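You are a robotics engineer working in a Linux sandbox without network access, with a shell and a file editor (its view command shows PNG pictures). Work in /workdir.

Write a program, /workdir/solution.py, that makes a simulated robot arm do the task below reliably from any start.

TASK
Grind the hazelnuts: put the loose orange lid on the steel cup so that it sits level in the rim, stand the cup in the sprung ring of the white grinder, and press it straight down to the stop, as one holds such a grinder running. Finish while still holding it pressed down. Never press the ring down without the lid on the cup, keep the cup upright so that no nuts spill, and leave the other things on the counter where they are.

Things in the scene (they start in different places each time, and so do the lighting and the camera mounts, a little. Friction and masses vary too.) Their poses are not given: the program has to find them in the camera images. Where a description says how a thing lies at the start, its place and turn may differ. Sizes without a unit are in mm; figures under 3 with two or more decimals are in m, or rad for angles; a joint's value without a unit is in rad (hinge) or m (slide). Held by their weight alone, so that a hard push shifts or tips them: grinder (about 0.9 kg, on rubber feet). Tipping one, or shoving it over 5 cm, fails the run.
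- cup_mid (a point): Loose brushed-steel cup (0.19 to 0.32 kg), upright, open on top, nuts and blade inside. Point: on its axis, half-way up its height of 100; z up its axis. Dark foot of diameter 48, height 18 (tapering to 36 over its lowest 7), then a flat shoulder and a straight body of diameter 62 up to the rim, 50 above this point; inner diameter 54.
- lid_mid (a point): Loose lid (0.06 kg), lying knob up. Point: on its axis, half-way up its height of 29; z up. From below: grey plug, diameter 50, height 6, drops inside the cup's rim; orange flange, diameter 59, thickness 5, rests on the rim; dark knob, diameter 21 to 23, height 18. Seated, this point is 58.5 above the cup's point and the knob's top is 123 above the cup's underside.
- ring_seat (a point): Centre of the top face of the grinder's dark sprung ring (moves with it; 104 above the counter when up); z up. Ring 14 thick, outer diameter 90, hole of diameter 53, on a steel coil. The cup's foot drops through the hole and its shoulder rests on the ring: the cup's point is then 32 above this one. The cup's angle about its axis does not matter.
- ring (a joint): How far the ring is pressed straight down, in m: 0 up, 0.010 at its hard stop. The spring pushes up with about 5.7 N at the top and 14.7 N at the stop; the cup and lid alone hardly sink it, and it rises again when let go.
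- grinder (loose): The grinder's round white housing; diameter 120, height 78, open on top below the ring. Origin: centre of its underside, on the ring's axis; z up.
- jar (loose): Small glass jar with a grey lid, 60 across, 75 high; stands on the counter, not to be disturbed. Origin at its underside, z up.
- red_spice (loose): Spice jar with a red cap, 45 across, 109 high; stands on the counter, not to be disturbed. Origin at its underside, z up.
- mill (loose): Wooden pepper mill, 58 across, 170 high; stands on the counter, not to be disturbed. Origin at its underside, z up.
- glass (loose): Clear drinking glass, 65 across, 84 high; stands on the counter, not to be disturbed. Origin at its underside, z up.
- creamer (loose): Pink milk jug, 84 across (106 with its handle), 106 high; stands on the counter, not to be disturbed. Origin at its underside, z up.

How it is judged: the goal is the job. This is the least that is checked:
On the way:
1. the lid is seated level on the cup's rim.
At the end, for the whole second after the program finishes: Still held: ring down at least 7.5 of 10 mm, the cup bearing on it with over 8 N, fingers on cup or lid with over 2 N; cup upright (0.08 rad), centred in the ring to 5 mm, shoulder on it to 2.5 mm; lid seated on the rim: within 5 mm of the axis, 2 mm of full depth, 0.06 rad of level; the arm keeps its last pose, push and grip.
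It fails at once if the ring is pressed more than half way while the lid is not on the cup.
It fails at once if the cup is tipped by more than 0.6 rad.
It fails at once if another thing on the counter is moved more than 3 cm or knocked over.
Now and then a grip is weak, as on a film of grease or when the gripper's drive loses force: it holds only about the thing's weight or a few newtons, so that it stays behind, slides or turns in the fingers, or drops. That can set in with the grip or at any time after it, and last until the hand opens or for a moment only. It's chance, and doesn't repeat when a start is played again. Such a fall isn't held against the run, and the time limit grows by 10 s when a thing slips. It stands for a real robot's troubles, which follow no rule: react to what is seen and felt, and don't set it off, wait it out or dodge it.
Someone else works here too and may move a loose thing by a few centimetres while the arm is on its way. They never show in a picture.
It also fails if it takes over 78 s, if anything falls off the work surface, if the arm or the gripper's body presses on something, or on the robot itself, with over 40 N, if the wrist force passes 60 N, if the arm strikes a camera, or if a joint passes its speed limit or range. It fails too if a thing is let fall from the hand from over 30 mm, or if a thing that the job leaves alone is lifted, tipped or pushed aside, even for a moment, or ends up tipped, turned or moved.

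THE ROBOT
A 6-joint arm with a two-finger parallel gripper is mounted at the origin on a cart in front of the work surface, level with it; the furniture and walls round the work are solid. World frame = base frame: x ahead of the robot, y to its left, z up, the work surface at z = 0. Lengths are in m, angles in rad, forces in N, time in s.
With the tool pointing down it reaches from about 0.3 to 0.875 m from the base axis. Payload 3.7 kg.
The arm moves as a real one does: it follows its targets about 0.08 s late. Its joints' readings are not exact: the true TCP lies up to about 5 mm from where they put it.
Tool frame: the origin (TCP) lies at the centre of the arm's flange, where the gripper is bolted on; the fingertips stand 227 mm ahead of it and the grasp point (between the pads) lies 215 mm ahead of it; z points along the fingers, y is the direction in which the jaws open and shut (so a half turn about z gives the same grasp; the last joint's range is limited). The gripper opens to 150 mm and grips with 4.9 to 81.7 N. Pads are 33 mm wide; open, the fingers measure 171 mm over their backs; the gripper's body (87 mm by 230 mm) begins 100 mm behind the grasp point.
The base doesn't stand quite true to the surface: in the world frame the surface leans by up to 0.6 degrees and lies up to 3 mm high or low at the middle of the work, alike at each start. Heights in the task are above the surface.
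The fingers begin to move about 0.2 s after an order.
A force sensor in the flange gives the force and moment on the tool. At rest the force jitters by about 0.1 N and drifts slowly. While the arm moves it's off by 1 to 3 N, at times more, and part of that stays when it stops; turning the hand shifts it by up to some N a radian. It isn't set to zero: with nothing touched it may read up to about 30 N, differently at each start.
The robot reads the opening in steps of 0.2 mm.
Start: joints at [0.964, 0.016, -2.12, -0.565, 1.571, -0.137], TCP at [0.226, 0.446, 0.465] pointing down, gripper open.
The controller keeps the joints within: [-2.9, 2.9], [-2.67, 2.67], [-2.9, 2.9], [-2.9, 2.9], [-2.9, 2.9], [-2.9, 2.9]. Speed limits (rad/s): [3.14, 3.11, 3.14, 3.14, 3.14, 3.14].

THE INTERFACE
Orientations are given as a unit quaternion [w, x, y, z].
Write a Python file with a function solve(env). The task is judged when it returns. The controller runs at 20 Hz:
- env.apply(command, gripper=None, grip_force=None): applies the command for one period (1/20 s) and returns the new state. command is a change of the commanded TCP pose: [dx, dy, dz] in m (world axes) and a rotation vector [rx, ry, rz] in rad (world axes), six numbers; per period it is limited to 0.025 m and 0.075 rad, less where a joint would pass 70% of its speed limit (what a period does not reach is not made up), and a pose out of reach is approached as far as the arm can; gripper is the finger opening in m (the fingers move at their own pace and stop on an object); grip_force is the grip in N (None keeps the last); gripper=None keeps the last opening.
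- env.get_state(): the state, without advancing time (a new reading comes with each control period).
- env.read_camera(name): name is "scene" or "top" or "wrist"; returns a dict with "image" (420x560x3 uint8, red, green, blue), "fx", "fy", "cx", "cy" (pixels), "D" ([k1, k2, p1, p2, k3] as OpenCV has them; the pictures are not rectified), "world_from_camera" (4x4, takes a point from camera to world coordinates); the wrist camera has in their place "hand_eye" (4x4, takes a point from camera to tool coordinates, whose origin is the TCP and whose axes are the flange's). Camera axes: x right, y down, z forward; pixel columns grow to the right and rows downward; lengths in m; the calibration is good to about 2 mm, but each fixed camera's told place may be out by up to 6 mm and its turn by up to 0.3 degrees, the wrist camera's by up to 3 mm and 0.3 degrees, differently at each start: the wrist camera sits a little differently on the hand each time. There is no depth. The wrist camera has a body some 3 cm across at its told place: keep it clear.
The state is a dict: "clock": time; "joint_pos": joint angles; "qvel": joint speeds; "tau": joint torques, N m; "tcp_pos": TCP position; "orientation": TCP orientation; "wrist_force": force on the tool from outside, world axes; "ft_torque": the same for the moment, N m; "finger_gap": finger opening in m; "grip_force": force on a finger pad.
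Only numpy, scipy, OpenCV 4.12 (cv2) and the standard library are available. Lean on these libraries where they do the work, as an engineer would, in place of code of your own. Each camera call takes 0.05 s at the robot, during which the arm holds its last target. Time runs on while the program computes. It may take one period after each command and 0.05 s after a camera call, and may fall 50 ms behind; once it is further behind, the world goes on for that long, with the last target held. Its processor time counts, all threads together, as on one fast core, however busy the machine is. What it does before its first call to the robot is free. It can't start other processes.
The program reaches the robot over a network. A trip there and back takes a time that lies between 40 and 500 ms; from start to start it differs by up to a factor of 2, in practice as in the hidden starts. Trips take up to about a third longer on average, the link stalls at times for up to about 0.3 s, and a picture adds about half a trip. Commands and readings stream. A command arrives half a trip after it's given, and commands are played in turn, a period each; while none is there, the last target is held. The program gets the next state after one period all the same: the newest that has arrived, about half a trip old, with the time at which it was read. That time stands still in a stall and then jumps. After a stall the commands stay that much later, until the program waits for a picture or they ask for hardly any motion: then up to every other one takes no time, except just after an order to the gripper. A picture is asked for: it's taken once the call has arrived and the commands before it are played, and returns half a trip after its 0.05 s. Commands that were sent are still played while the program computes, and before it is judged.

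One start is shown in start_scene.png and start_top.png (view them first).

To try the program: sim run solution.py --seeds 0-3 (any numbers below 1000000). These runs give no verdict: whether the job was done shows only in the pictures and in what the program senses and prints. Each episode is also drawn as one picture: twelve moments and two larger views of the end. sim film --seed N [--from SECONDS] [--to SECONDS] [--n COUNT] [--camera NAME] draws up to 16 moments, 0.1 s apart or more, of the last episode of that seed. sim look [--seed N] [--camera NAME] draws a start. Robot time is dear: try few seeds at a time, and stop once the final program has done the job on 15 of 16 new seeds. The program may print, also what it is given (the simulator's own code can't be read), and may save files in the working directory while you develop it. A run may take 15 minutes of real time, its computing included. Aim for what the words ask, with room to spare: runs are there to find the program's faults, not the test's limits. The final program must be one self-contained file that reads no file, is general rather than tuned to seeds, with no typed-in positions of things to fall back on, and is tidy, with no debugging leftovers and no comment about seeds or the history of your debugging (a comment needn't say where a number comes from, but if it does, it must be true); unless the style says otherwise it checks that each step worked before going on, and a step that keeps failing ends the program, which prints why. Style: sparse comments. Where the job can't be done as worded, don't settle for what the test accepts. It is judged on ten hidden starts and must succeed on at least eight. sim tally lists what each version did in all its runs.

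View /workdir/start_scene.png

View /workdir/start_top.png

```bash
cd /workdir; ls -la; sim --help; sim run --help; sim look --help; sim film --help; nproc; python3 -c "import cv2,scipy,numpy;print(cv2.__version__,scipy.__version__,numpy.__version__)"; pip list 2>/dev/null
```

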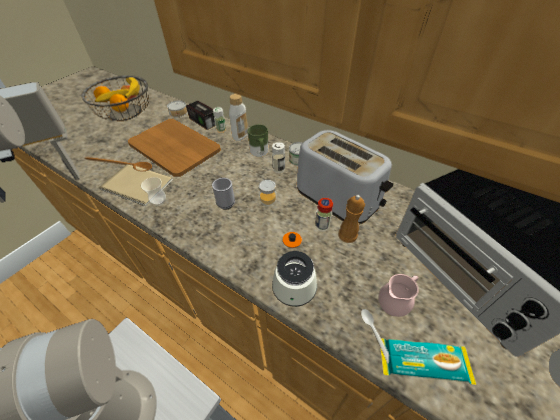

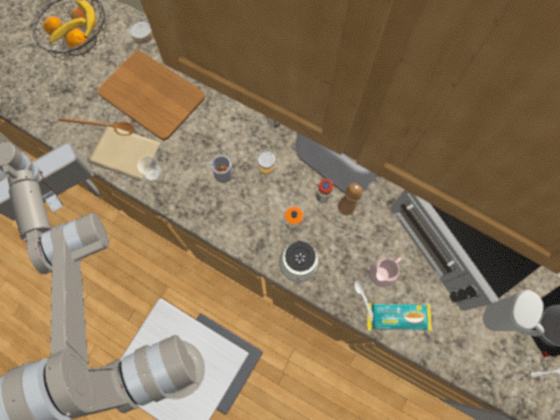

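```text
total 792
drwxr-xr-x  3 agent agent   4096 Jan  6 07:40 .
drwxr-xr-x 23 root  root    4096 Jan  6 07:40 ..
drwxr-xr-x  2 agent agent   4096 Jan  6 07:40 pics
-rw-r--r--  1 agent agent 392744 Jan  1  1970 start_scene.png
-rw-r--r--  1 agent agent 403914 Jan  1  1970 start_top.png
usage: sim [-h] {run,look,film,tally} ...

positional arguments:
  {run,look,film,tally}

options:
  -h, --help            show this help message and exit
usage: sim run [-h] [--seeds SEEDS] [--film] program

positional arguments:
  program

options:
  -h, --help     show this help message and exit
  --seeds SEEDS
  --film
usage: sim look [-h] [--seed SEED] [--camera CAMERA]

options:
  -h, --help       show this help message and exit
  --seed SEED
  --camera CAMERA
usage: sim film [-h] [--seed SEED] [--from START] [--to STOP] [--n N]
                [--camera CAMERA]

options:
  -h, --help       show this help message and exit
  --seed SEED
  --from START
  --to STOP
  --n N
  --camera CAMERA
4
4.12.0 1.16.1 2.3.5
```

```bash
cd /workdir; for s in 1 2 3 4 5 6; do sim look --seed $s --camera top; done; sim look --seed 1 --camera wrist; sim look --seed 1; ls pics; sim tally
```

```text
picture: /workdir/pics/look_1.png
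picture: /workdir/pics/look_2.png
picture: /workdir/pics/look_3.png
picture: /workdir/pics/look_4.png
picture: /workdir/pics/look_5.png
picture: /workdir/pics/look_6.png
picture: /workdir/pics/look_7.png
picture: /workdir/pics/look_8.png
look_1.png
look_2.png
look_3.png
look_4.png
look_5.png
look_6.png
look_7.png
look_8.png
no runs yet
```

```bash
cd /workdir; python3 -c "
import cv2,numpy as np
im=[cv2.imread(f'pics/look_{i}.png') for i in range(1,9)]
print([i.shape for i in im])
cv2.imwrite('m.png',np.vstack([np.hstack(im[0:3]),np.hstack(im[3:6]),np.hstack(im[6:8]+[im[0]*0])]))
"
cat > probe.py <<'E'
import numpy as np, cv2, pickle, time
def solve(env):
    s=env.get_state(); print(s)
    d={}
    for n in ("scene","top","wrist"):
        c=env.read_camera(n); d[n]=c
        print(n,{k:v for k,v in c.items() if k!='image'}, env.get_state()['clock'])
    pickle.dump((s,d),open('probe_%d.pkl'%int(time.time()*10),'wb'))
    for i in range(12):
        s=env.apply([0,0,0.005 if i<4 else 0,0,0,0],gripper=0.1); print(s['clock'],s['tcp_pos'],s['finger_gap'],s['wrist_force'])
E
sim run probe.py --seeds 1
```

View /workdir/m.png

```text
[(420, 560, 3), (420, 560, 3), (420, 560, 3), (420, 560, 3), (420, 560, 3), (420, 560, 3), (420, 560, 3), (420, 560, 3)]
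seed 1: ran (2.73 s)
  peaks (forces smoothed over 0.04 s; joint_speed as a share of its limit): {'wrist_N': 1.36, 'joint_speed': 0.11}
  printed:
    {'clock': 0.0, 'joint_pos': array([ 0.96419796,  0.01619035, -2.12047015, -0.56427744,  1.57079984,
           -0.13679943]), 'qvel': array([-0.0005473 , -0.00199872, -0.0017392 ,  0.00018823,  0.00215848,
            0.00149173]), 'tau': array([  0.12994425, -20.94022089,  16.84672335,  -4.79887478,
             0.02739881,   0.02602406]), 'tcp_pos': array([0.2262187 , 0.44567679, 0.46476519]), 'orientation': array([ 3.17321792e-04,  8.52263486e-01,  5.23112149e-01, -7.27140983e-04]), 'wrist_force': array([ 0.44186246, -4.42875417, -1.80004077]), 'ft_torque': array([-0.03021819,  0.02780078, -0.05157046]), 'grip_force': 0.0, 'finger_gap': 0.149919}
    scene {'fx': 305.2288693392598, 'fy': 305.2288693392598, 'cx': 278.66664976310045, 'cy': 213.3616146133754, 'D': array([0.00698669, 0.        , 0.        , 0.        , 0.        ]), 'world_from_camera': array([[ 0.60709528, -0.60300963,  0.51750817,  0.14318276],
           [-0.79461645, -0.46435758,  0.39109684, -0.34359458],
           [ 0.00447368, -0.64865355, -0.76107067,  0.73387853],
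           [ 0.        ,  0.        ,  0.        ,  1.        ]])} 0.1833
    top {'fx': 442.2002319914213, 'fy': 442.2002319914213, 'cx': 273.41559464802424, 'cy': 210.64593255321475, 'D': array([-0.12902454,  0.        ,  0.        ,  0.        ,  0.        ]), 'world_from_camera': array([[ 0.45719937, -0.84931533,  0.26387913,  0.1968578 ],
           [-0.88936283, -0.4360834 ,  0.13735003, -0.2031092 ],
           [-0.00158018, -0.29748064, -0.95472654,  1.33194324],
           [ 0.        ,  0.        ,  0.        ,  1.        ]])} 0.4417
    wrist {'fx': 407.60814096343523, 'fy': 407.60814096343523, 'cx': 285.4235312469009, 'cy': 204.38662679128356, 'D': array([-0.11871802,  0.        ,  0.        ,  0.        ,  0.        ]), 'hand_eye': array([[ 1.95140465e-04, -9.70249744e-01, -2.42106166e-01,
             7.85739787e-02],
           [ 9.99999821e-01,  3.26341003e-04, -5.01812271e-04,
             1.66414691e-03],
           [ 5.65892397e-04, -2.42106024e-01,  9.70249634e-01,
             2.02678732e-02],
           [ 0.00000000e+00,  0.00000000e+00,  0.00000000e+00,
             1.00000000e+00]])} 0.6833
    0.7333 [0.22619731 0.44564439 0.464862  ] 0.149919 [ 0.360917   -4.38611181 -1.78831688]
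    0.7833 [0.22619739 0.44564427 0.46486462] 0.149919 [ 0.36365913 -4.42012295 -1.80241381]
    0.8333 [0.2261976  0.44564429 0.46486278] 0.149919 [ 0.36491505 -4.33582309 -1.70756099]
    0.8833 [0.22614729 0.44557167 0.46514698] 0.149919 [ 0.30101272 -3.93367457 -2.92082787]
    0.9333 [0.226089   0.44548668 0.46714584] 0.149919 [-0.24768002 -3.7284579  -3.45449371]
    0.9833 [0.22614247 0.44556571 0.47158817] 0.149919 [ 0.57788305 -4.17578673 -2.46062786]
    1.0333 [0.22623518 0.4456992  0.4774227 ] 0.149388 [ 0.41460628 -4.79045082 -1.04112148]
    1.0833 [0.22629821 0.44579187 0.48321204] 0.14407799999999998 [ 0.32079953 -4.20730453 -0.76914334]
    1.1333 [0.22634945 0.44586666 0.48698308] 0.136467 [ 0.93280506 -3.74393752 -0.55992828]
    1.1833 [0.22630738 0.44580644 0.48763457] 0.127971 [ 0.6962239  -3.82007605 -1.33262599]
    1.225 [0.2262392  0.44571022 0.4872163 ] 0.120714 [ 0.46925863 -3.98945348 -1.40189454]
    1.2833 [0.22616179 0.44559548 0.48669401] 0.11044799999999999 [ 0.78641272 -3.82360411 -1.66174284]
seed 1 drawn, picture: /workdir/pics/film_1_1.png
1 run
```

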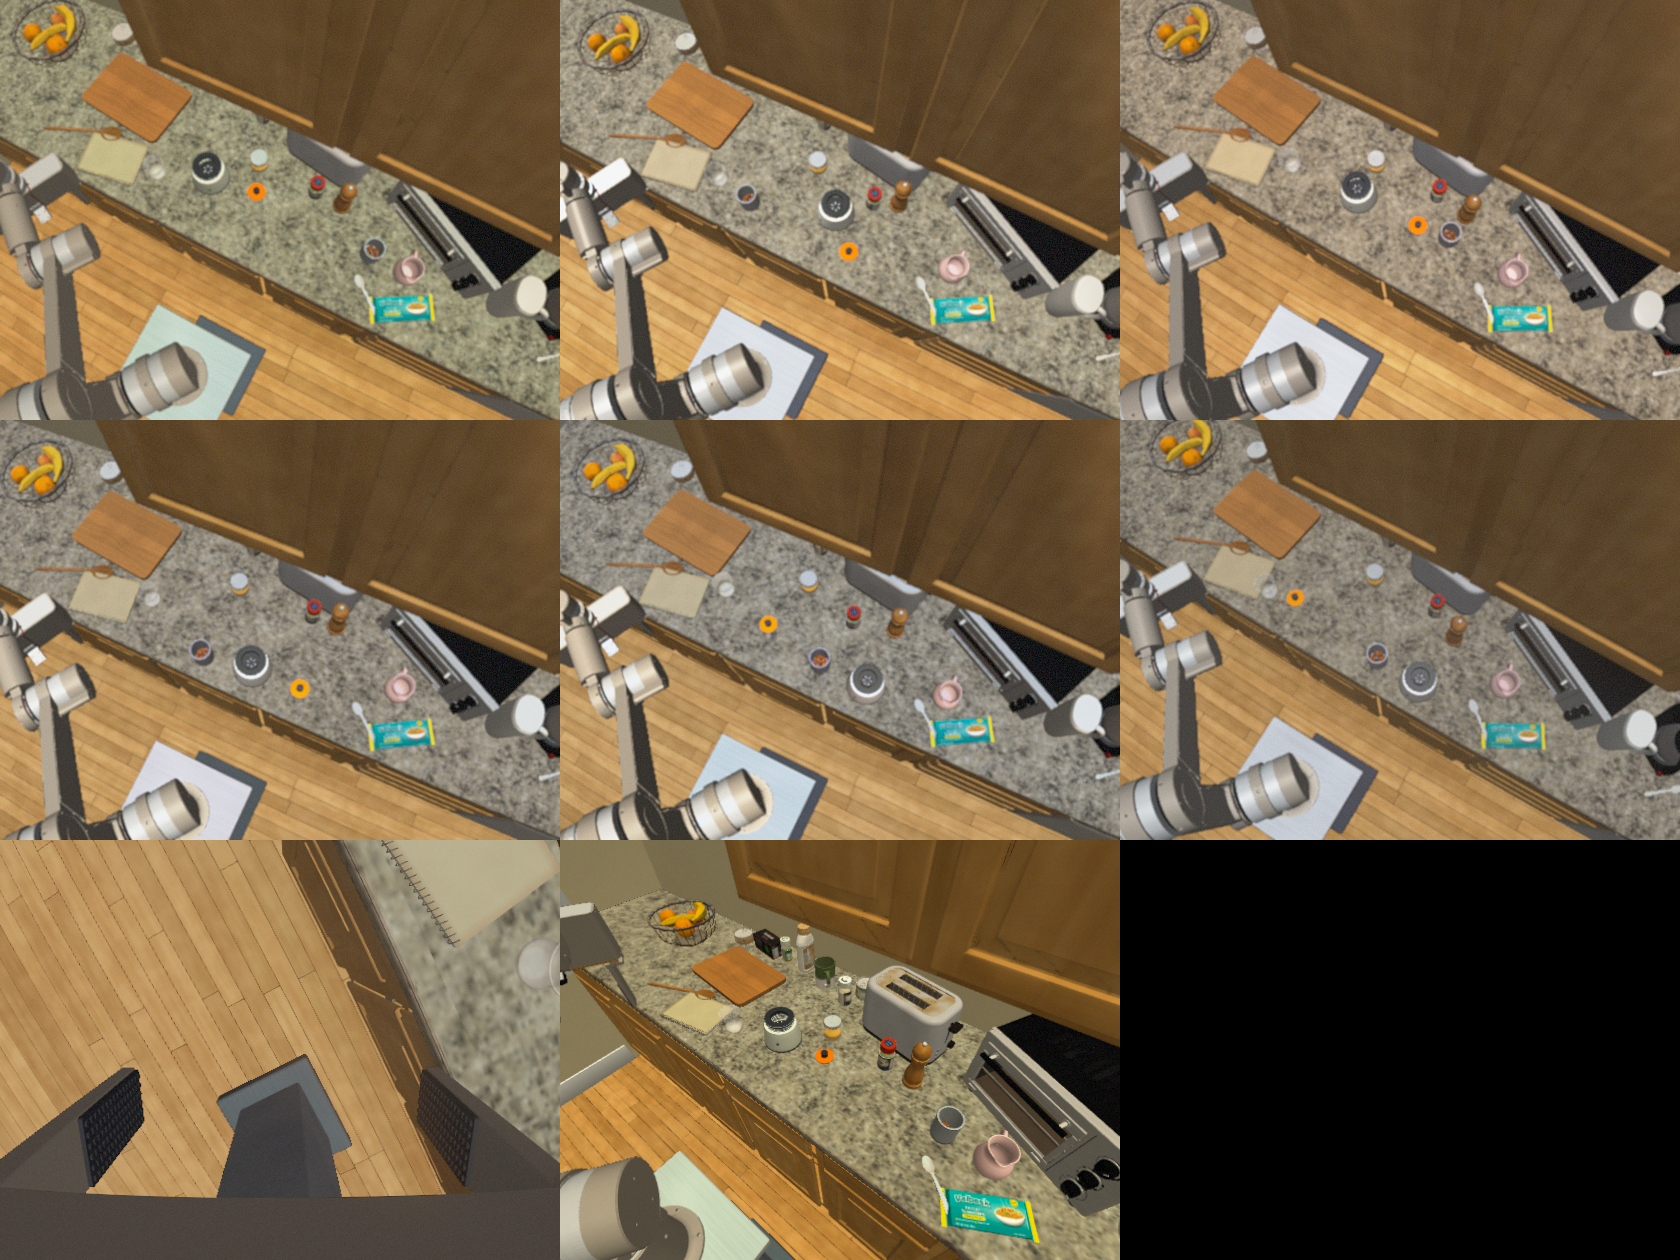

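```bash
cd /workdir; cat > geo.py <<'E'
import cv2,numpy as np,pickle,glob
s,d=pickle.load(open(sorted(glob.glob('probe_*.pkl'))[0],'rb'))
def proj(c,P):
    T=np.linalg.inv(c['world_from_camera']);p=P@T[:3,:3].T+T[:3,3]
    x=p[...,:2]/p[...,2:];r=(x**2).sum(-1,keepdims=True);x=x*(1+c['D'][0]*r)
    return x*c['fx']+[c['cx'],c['cy']]
out=[]
for n in('top','scene'):
    c=d[n]
    X,Y=np.meshgrid(np.arange(1.0,0.2,-.001),np.arange(.7,-.7,-.001),indexing='ij')
    uv=proj(c,np.stack([X,Y,X*0],-1)).astype('f4')
    o=cv2.remap(c['image'][...,::-1].copy(),uv[...,0],uv[...,1],cv2.INTER_CUBIC)
    for x in range(0,800,100): cv2.line(o,(0,x),(1400,x),(255,255,0));cv2.putText(o,'%.1f'%(1-x/1000),(0,x+14),0,.5,(255,255,255))
    for y in range(0,1400,100): cv2.line(o,(y,0),(y,800),(255,255,0));cv2.putText(o,'%.1f'%(.7-y/1000),(y,790),0,.5,(255,255,255))
    out.append(o)
cv2.imwrite('m.png',np.vstack(out))
cv2.imwrite('m2.png',np.vstack([cv2.resize(d[n]['image'][...,::-1],None,fx=2.5,fy=2.5,interpolation=cv2.INTER_CUBIC) for n in('top','scene')]))
E
python3 geo.py
```

View /workdir/m.png

View /workdir/m2.png

View /workdir/pics/film_1_1.png

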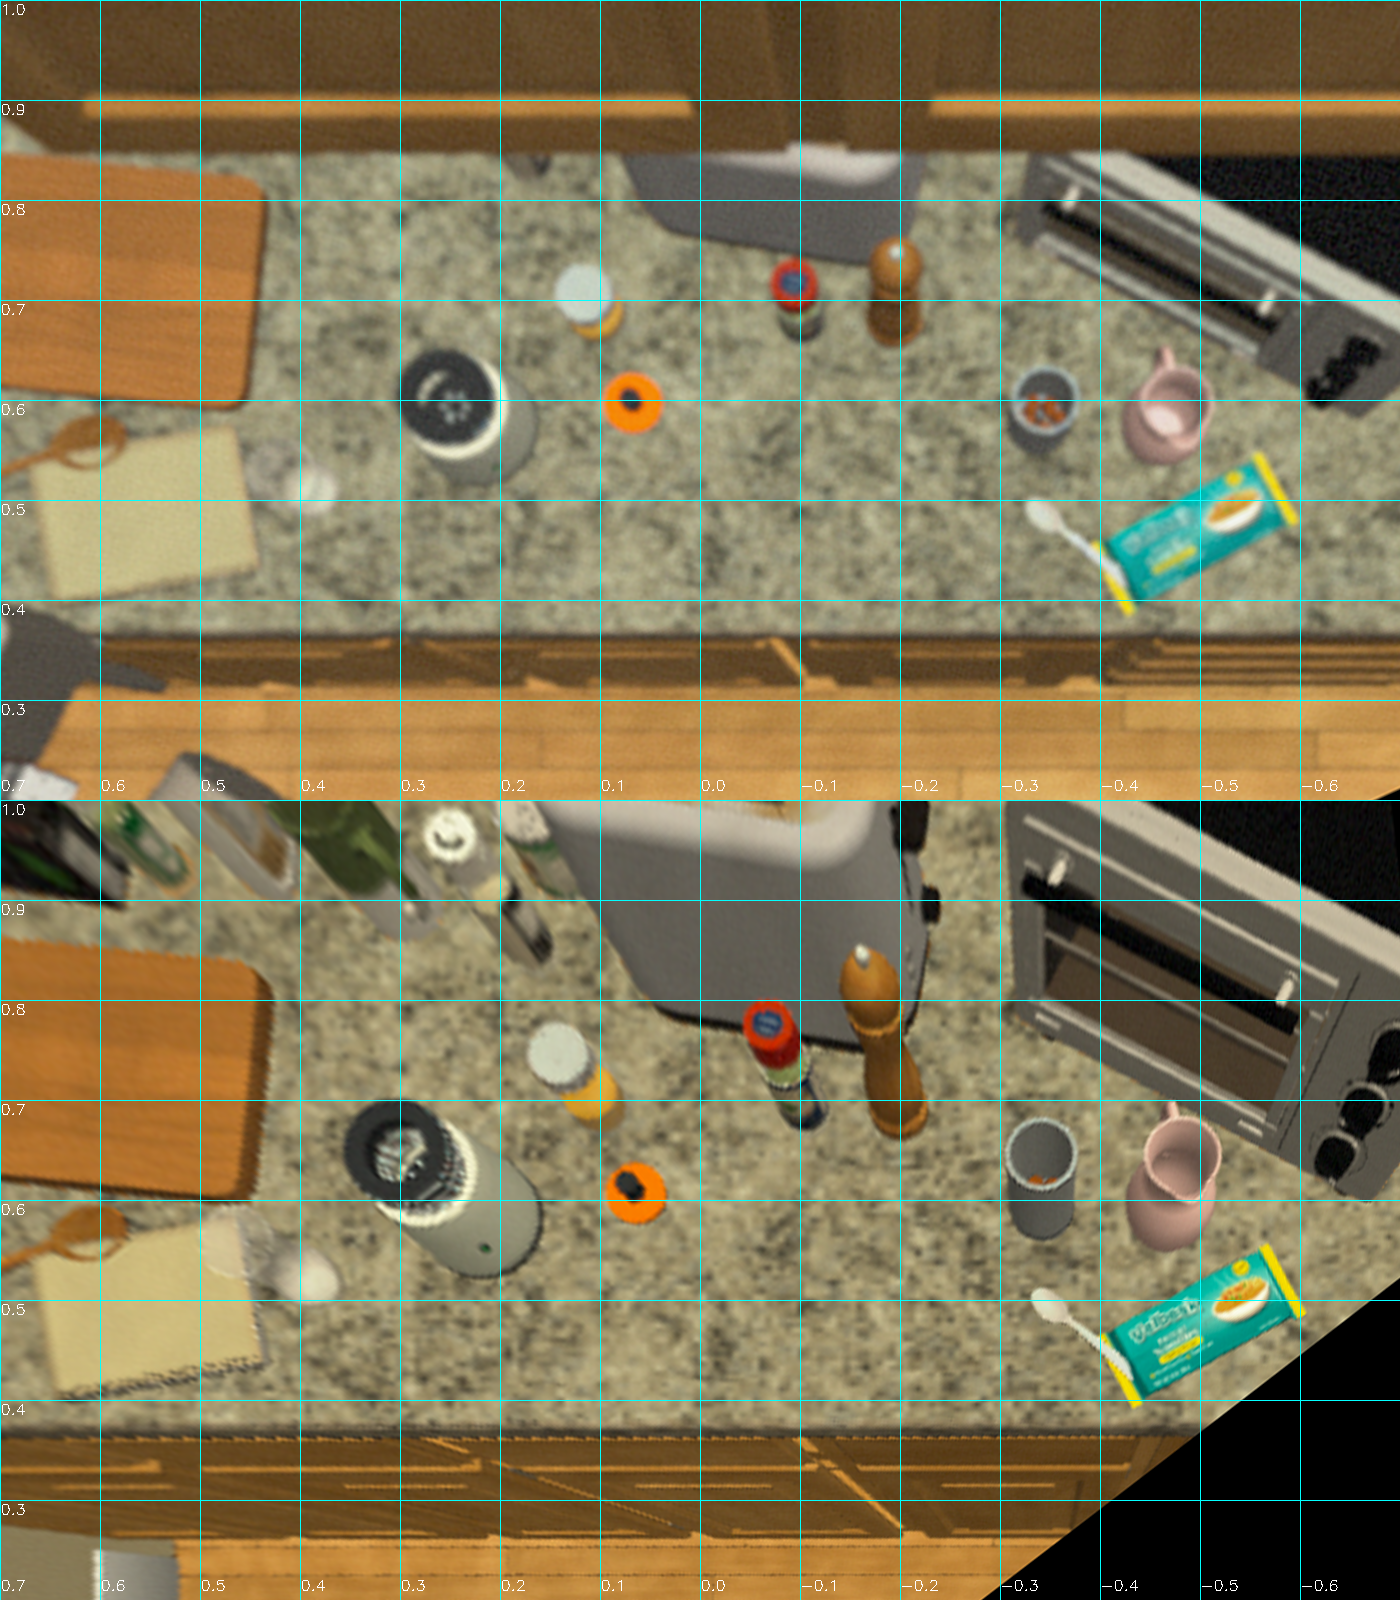

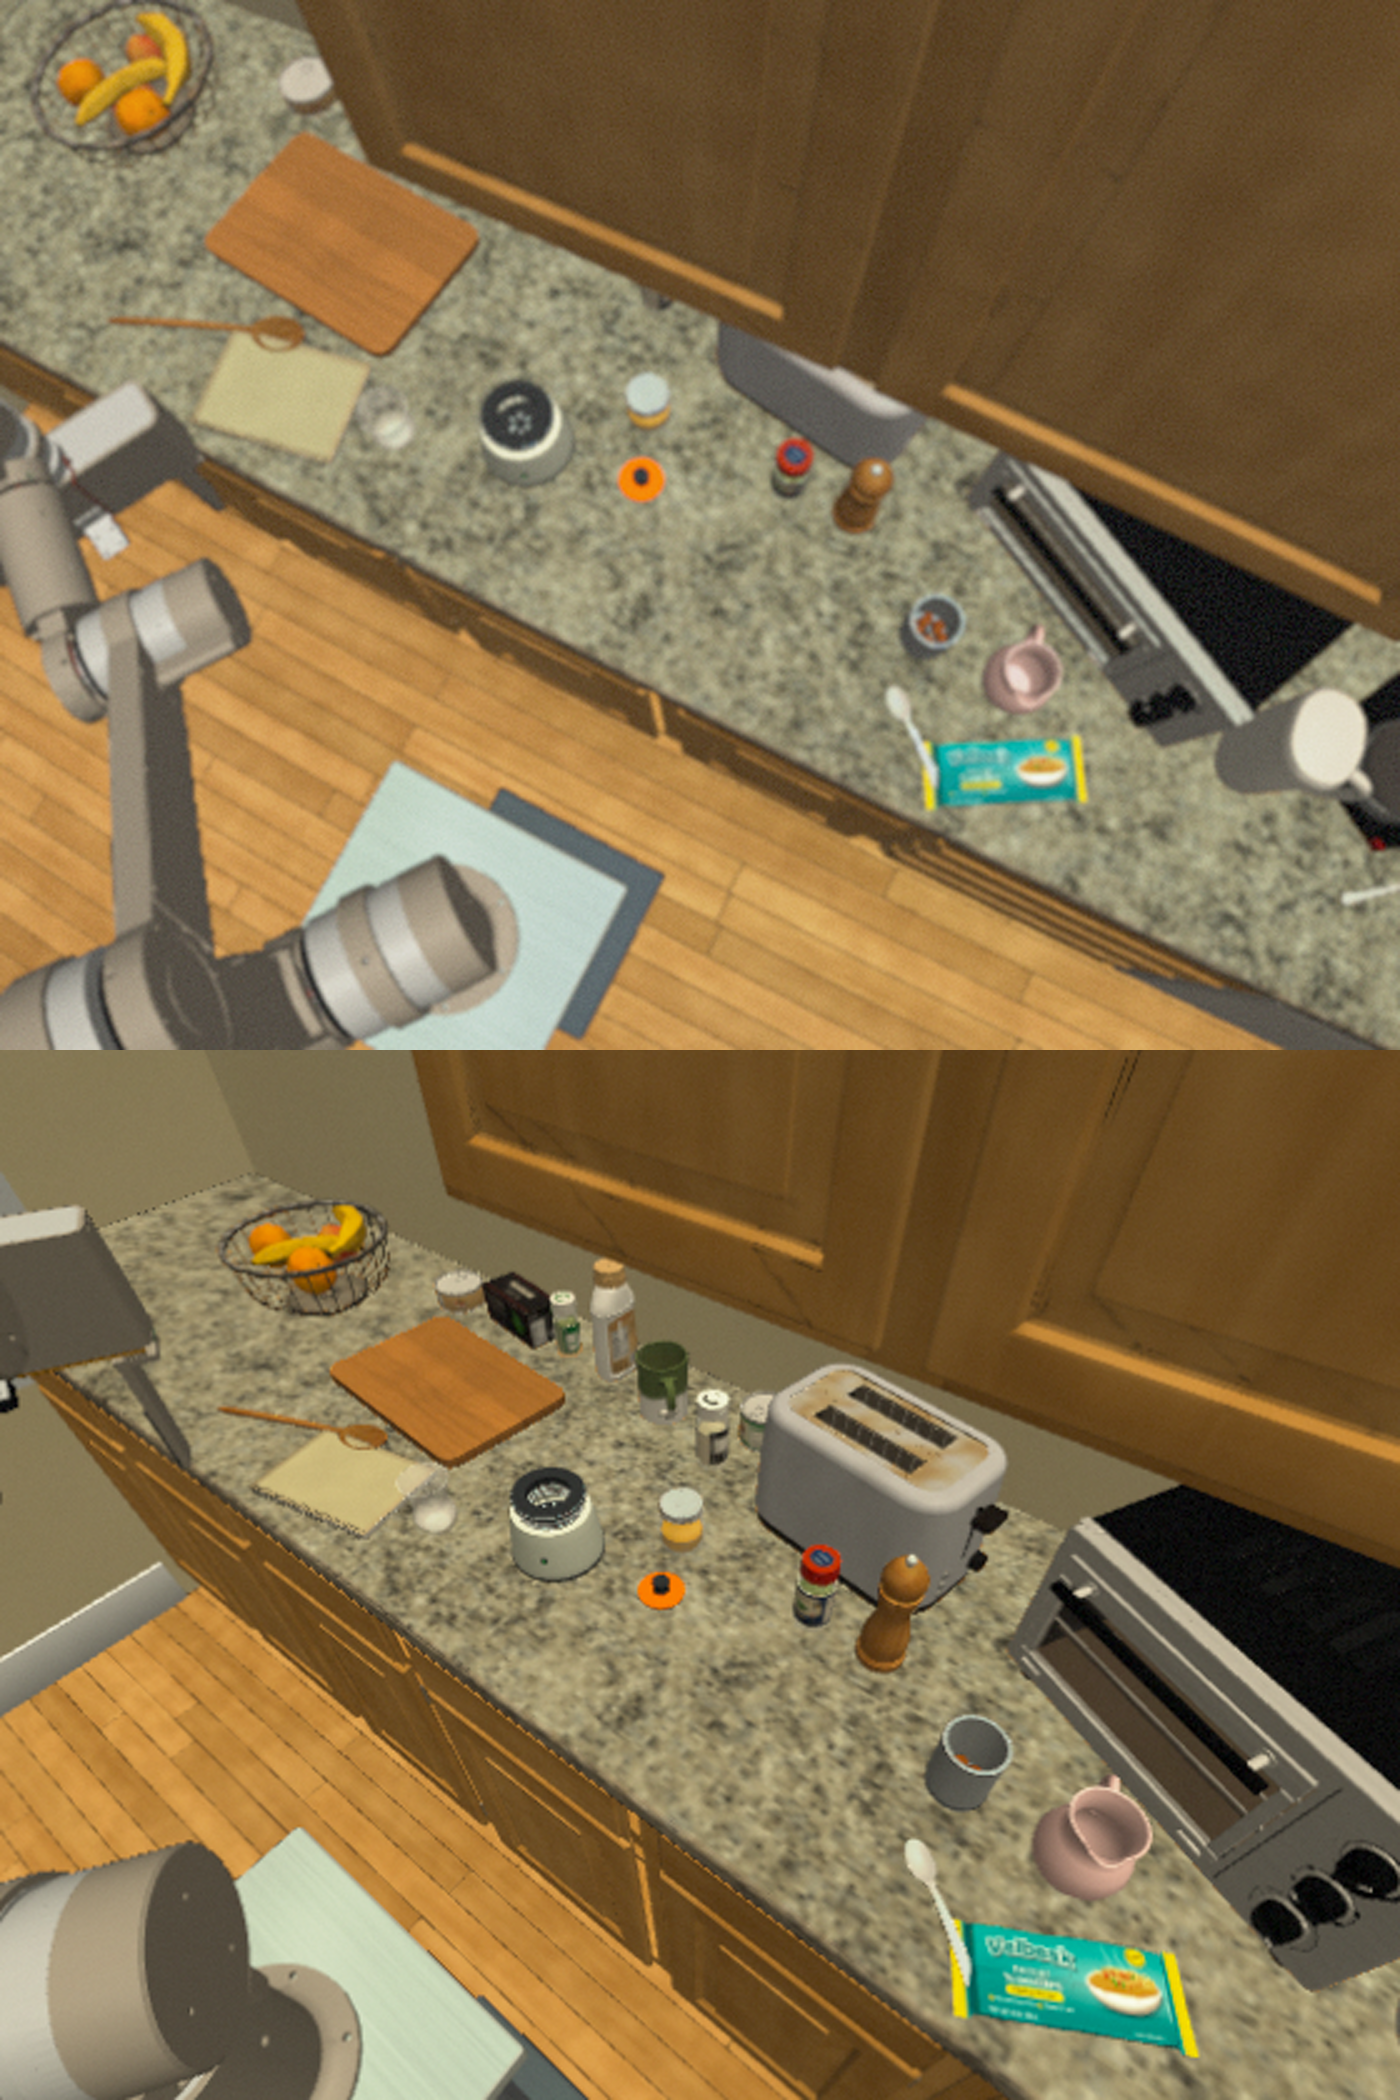

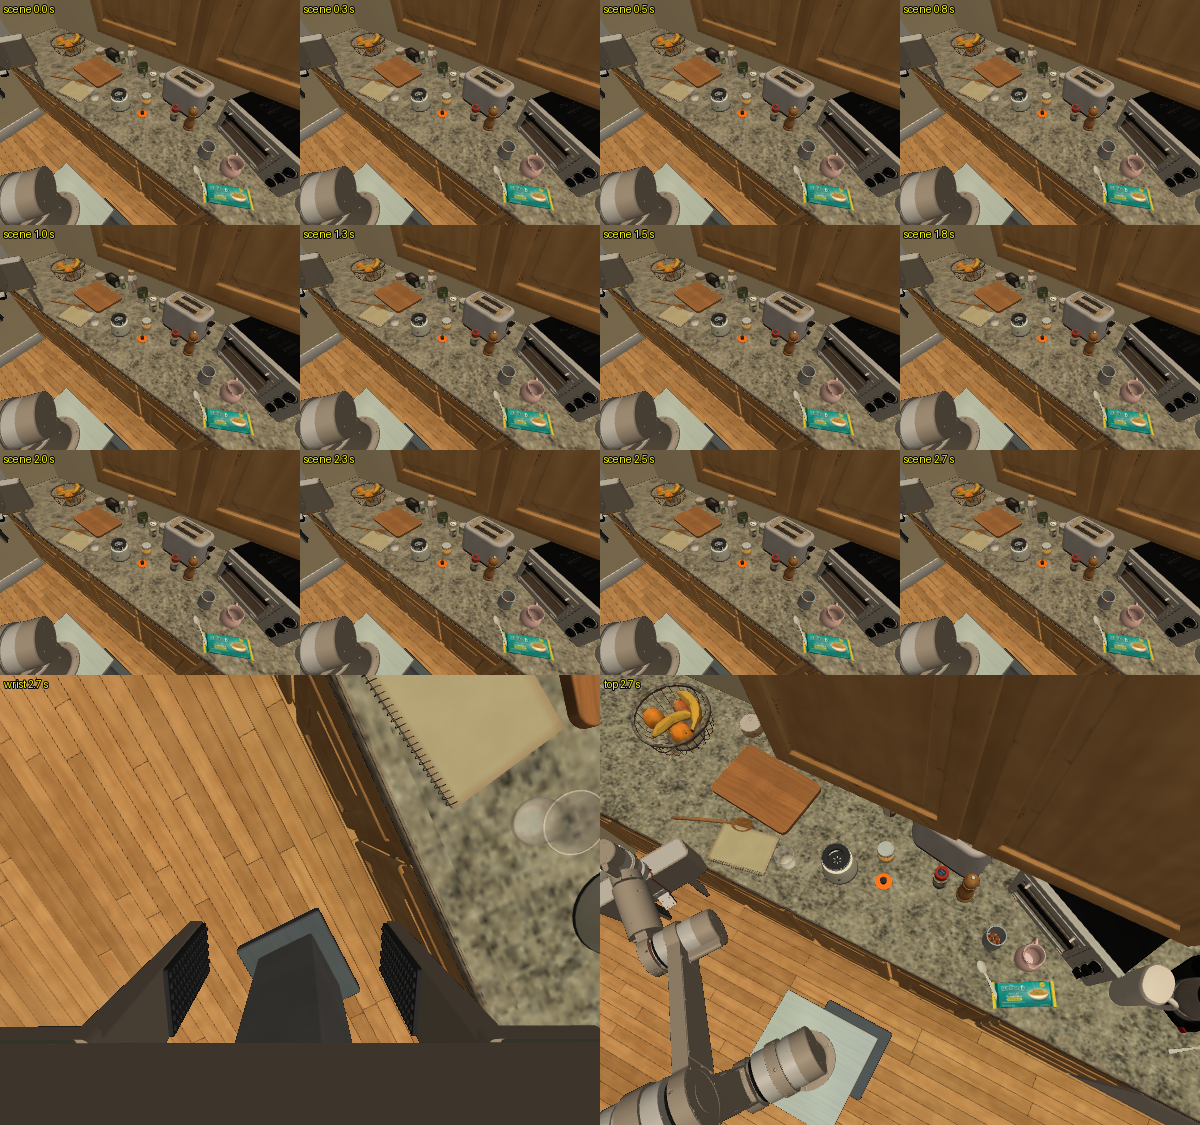

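```bash
cd /workdir; cat >> geo.py <<'E'
def ray(c,uv):
    K=np.array([[c['fx'],0,c['cx']],[0,c['fy'],c['cy']],[0,0,1]])
    x=cv2.undistortPoints(np.array([[uv]],float),K,c['D'])[0,0]
    T=c['world_from_camera'];r=T[:3,:3]@np.r_[x,1];return T[:3,3],r/np.linalg.norm(r)
def tri(a,b):
    o1,r1=ray(d['top'],(a[0]/2.5,a[1]/2.5));o2,r2=ray(d['scene'],(b[0]/2.5,(b[1]-1050)/2.5))
    t=np.linalg.lstsq(np.c_[r1,-r2],o2-o1,rcond=None)[0];return o1+r1*t[0],o2+r2*t[1]
print('corner',tri((372,163),(448,1193)))
print('bar',tri((405,150),(472,1140)),tri((782,314),(822,1257)),tri((946,391),(1018,1328)))
print('oven',tri((1005,458),(1080,1522)))
print('mill',tri((876,467),(912,1560)))
c=d['top']
from scipy.spatial.transform import Rotation as R
Rt=R.from_quat(s['orientation'],scalar_first=True).as_matrix()
for p in([.078,0,.02],[-.078,0,.02],[0,0,0],[0,0,.115],[0,-.075,.227]): print(p,proj(c,s['tcp_pos']+Rt@p)*2.5)
E
python3 geo.py
cat > probe.py <<'E'
import numpy as np, pickle, time
def solve(env):
    s=env.get_state()
    d={n:env.read_camera(n) for n in ("scene","top")}
    print(env.get_state()['clock'])
    pickle.dump((s,d),open('st_%d.pkl'%int(time.time()*1000),'wb'))
E
sim run probe.py --seeds 10-29 | grep -v -e peaks -e printed -e drawn | paste - -; ls *.pkl | wc -l
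```

```text
corner (array([0.66838629, 0.40750811, 0.36948194]), array([0.67303357, 0.40434844, 0.36975414]))
bar (array([0.66143756, 0.34225391, 0.43879289]), array([0.66806459, 0.33733847, 0.4392386 ])) (array([ 0.660957  , -0.0626013 ,  0.44428086]), array([ 0.66523743, -0.06955941,  0.44541741])) (array([ 0.65981292, -0.22419112,  0.44374725]), array([ 0.66188773, -0.23056182,  0.44497992]))
oven (array([ 0.70876274, -0.31295206,  0.27068824]), array([ 0.71092694, -0.32406837,  0.27288273]))
mill (array([ 0.68108466, -0.19632286,  0.16566796]), array([ 0.68483303, -0.20479784,  0.16717493]))
[0.078, 0, 0.02] [ 22.55049266 413.31095856]
[-0.078, 0, 0.02] [ 91.08218101 545.39004226]
[0, 0, 0] [ 43.75872811 469.83835732]
[0, 0, 0.115] [105.91723618 510.65297589]
[0, -0.075, 0.227] [ 97.88140898 582.99740044]
seed 10: ran (1.69 s)	    0.35
seed 11: ran (1.86 s)	    0.4833
seed 12: ran (1.74 s)	    0.3833
seed 13: ran (1.74 s)	    0.3917
seed 14: ran (1.76 s)	    0.3917
seed 15: ran (1.82 s)	    0.45
seed 16: ran (1.84 s)	    0.4667
seed 17: ran (1.7 s)	    0.35
seed 18: ran (1.72 s)	    0.375
seed 19: ran (1.8 s)	    0.425
seed 20: ran (1.7 s)	    0.35
seed 21: ran (1.76 s)	    0.4
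seed 22: ran (1.7 s)	    0.35
seed 23: ran (1.67 s)	    0.325
seed 24: ran (1.65 s)	    0.3083
seed 25: ran (1.72 s)	    0.3667
seed 26: ran (1.65 s)	    0.3083
seed 27: ran (1.68 s)	    0.3417
seed 28: ran (1.69 s)	    0.3417
seed 29: ran (1.67 s)	    0.3333
20 run	
21
```

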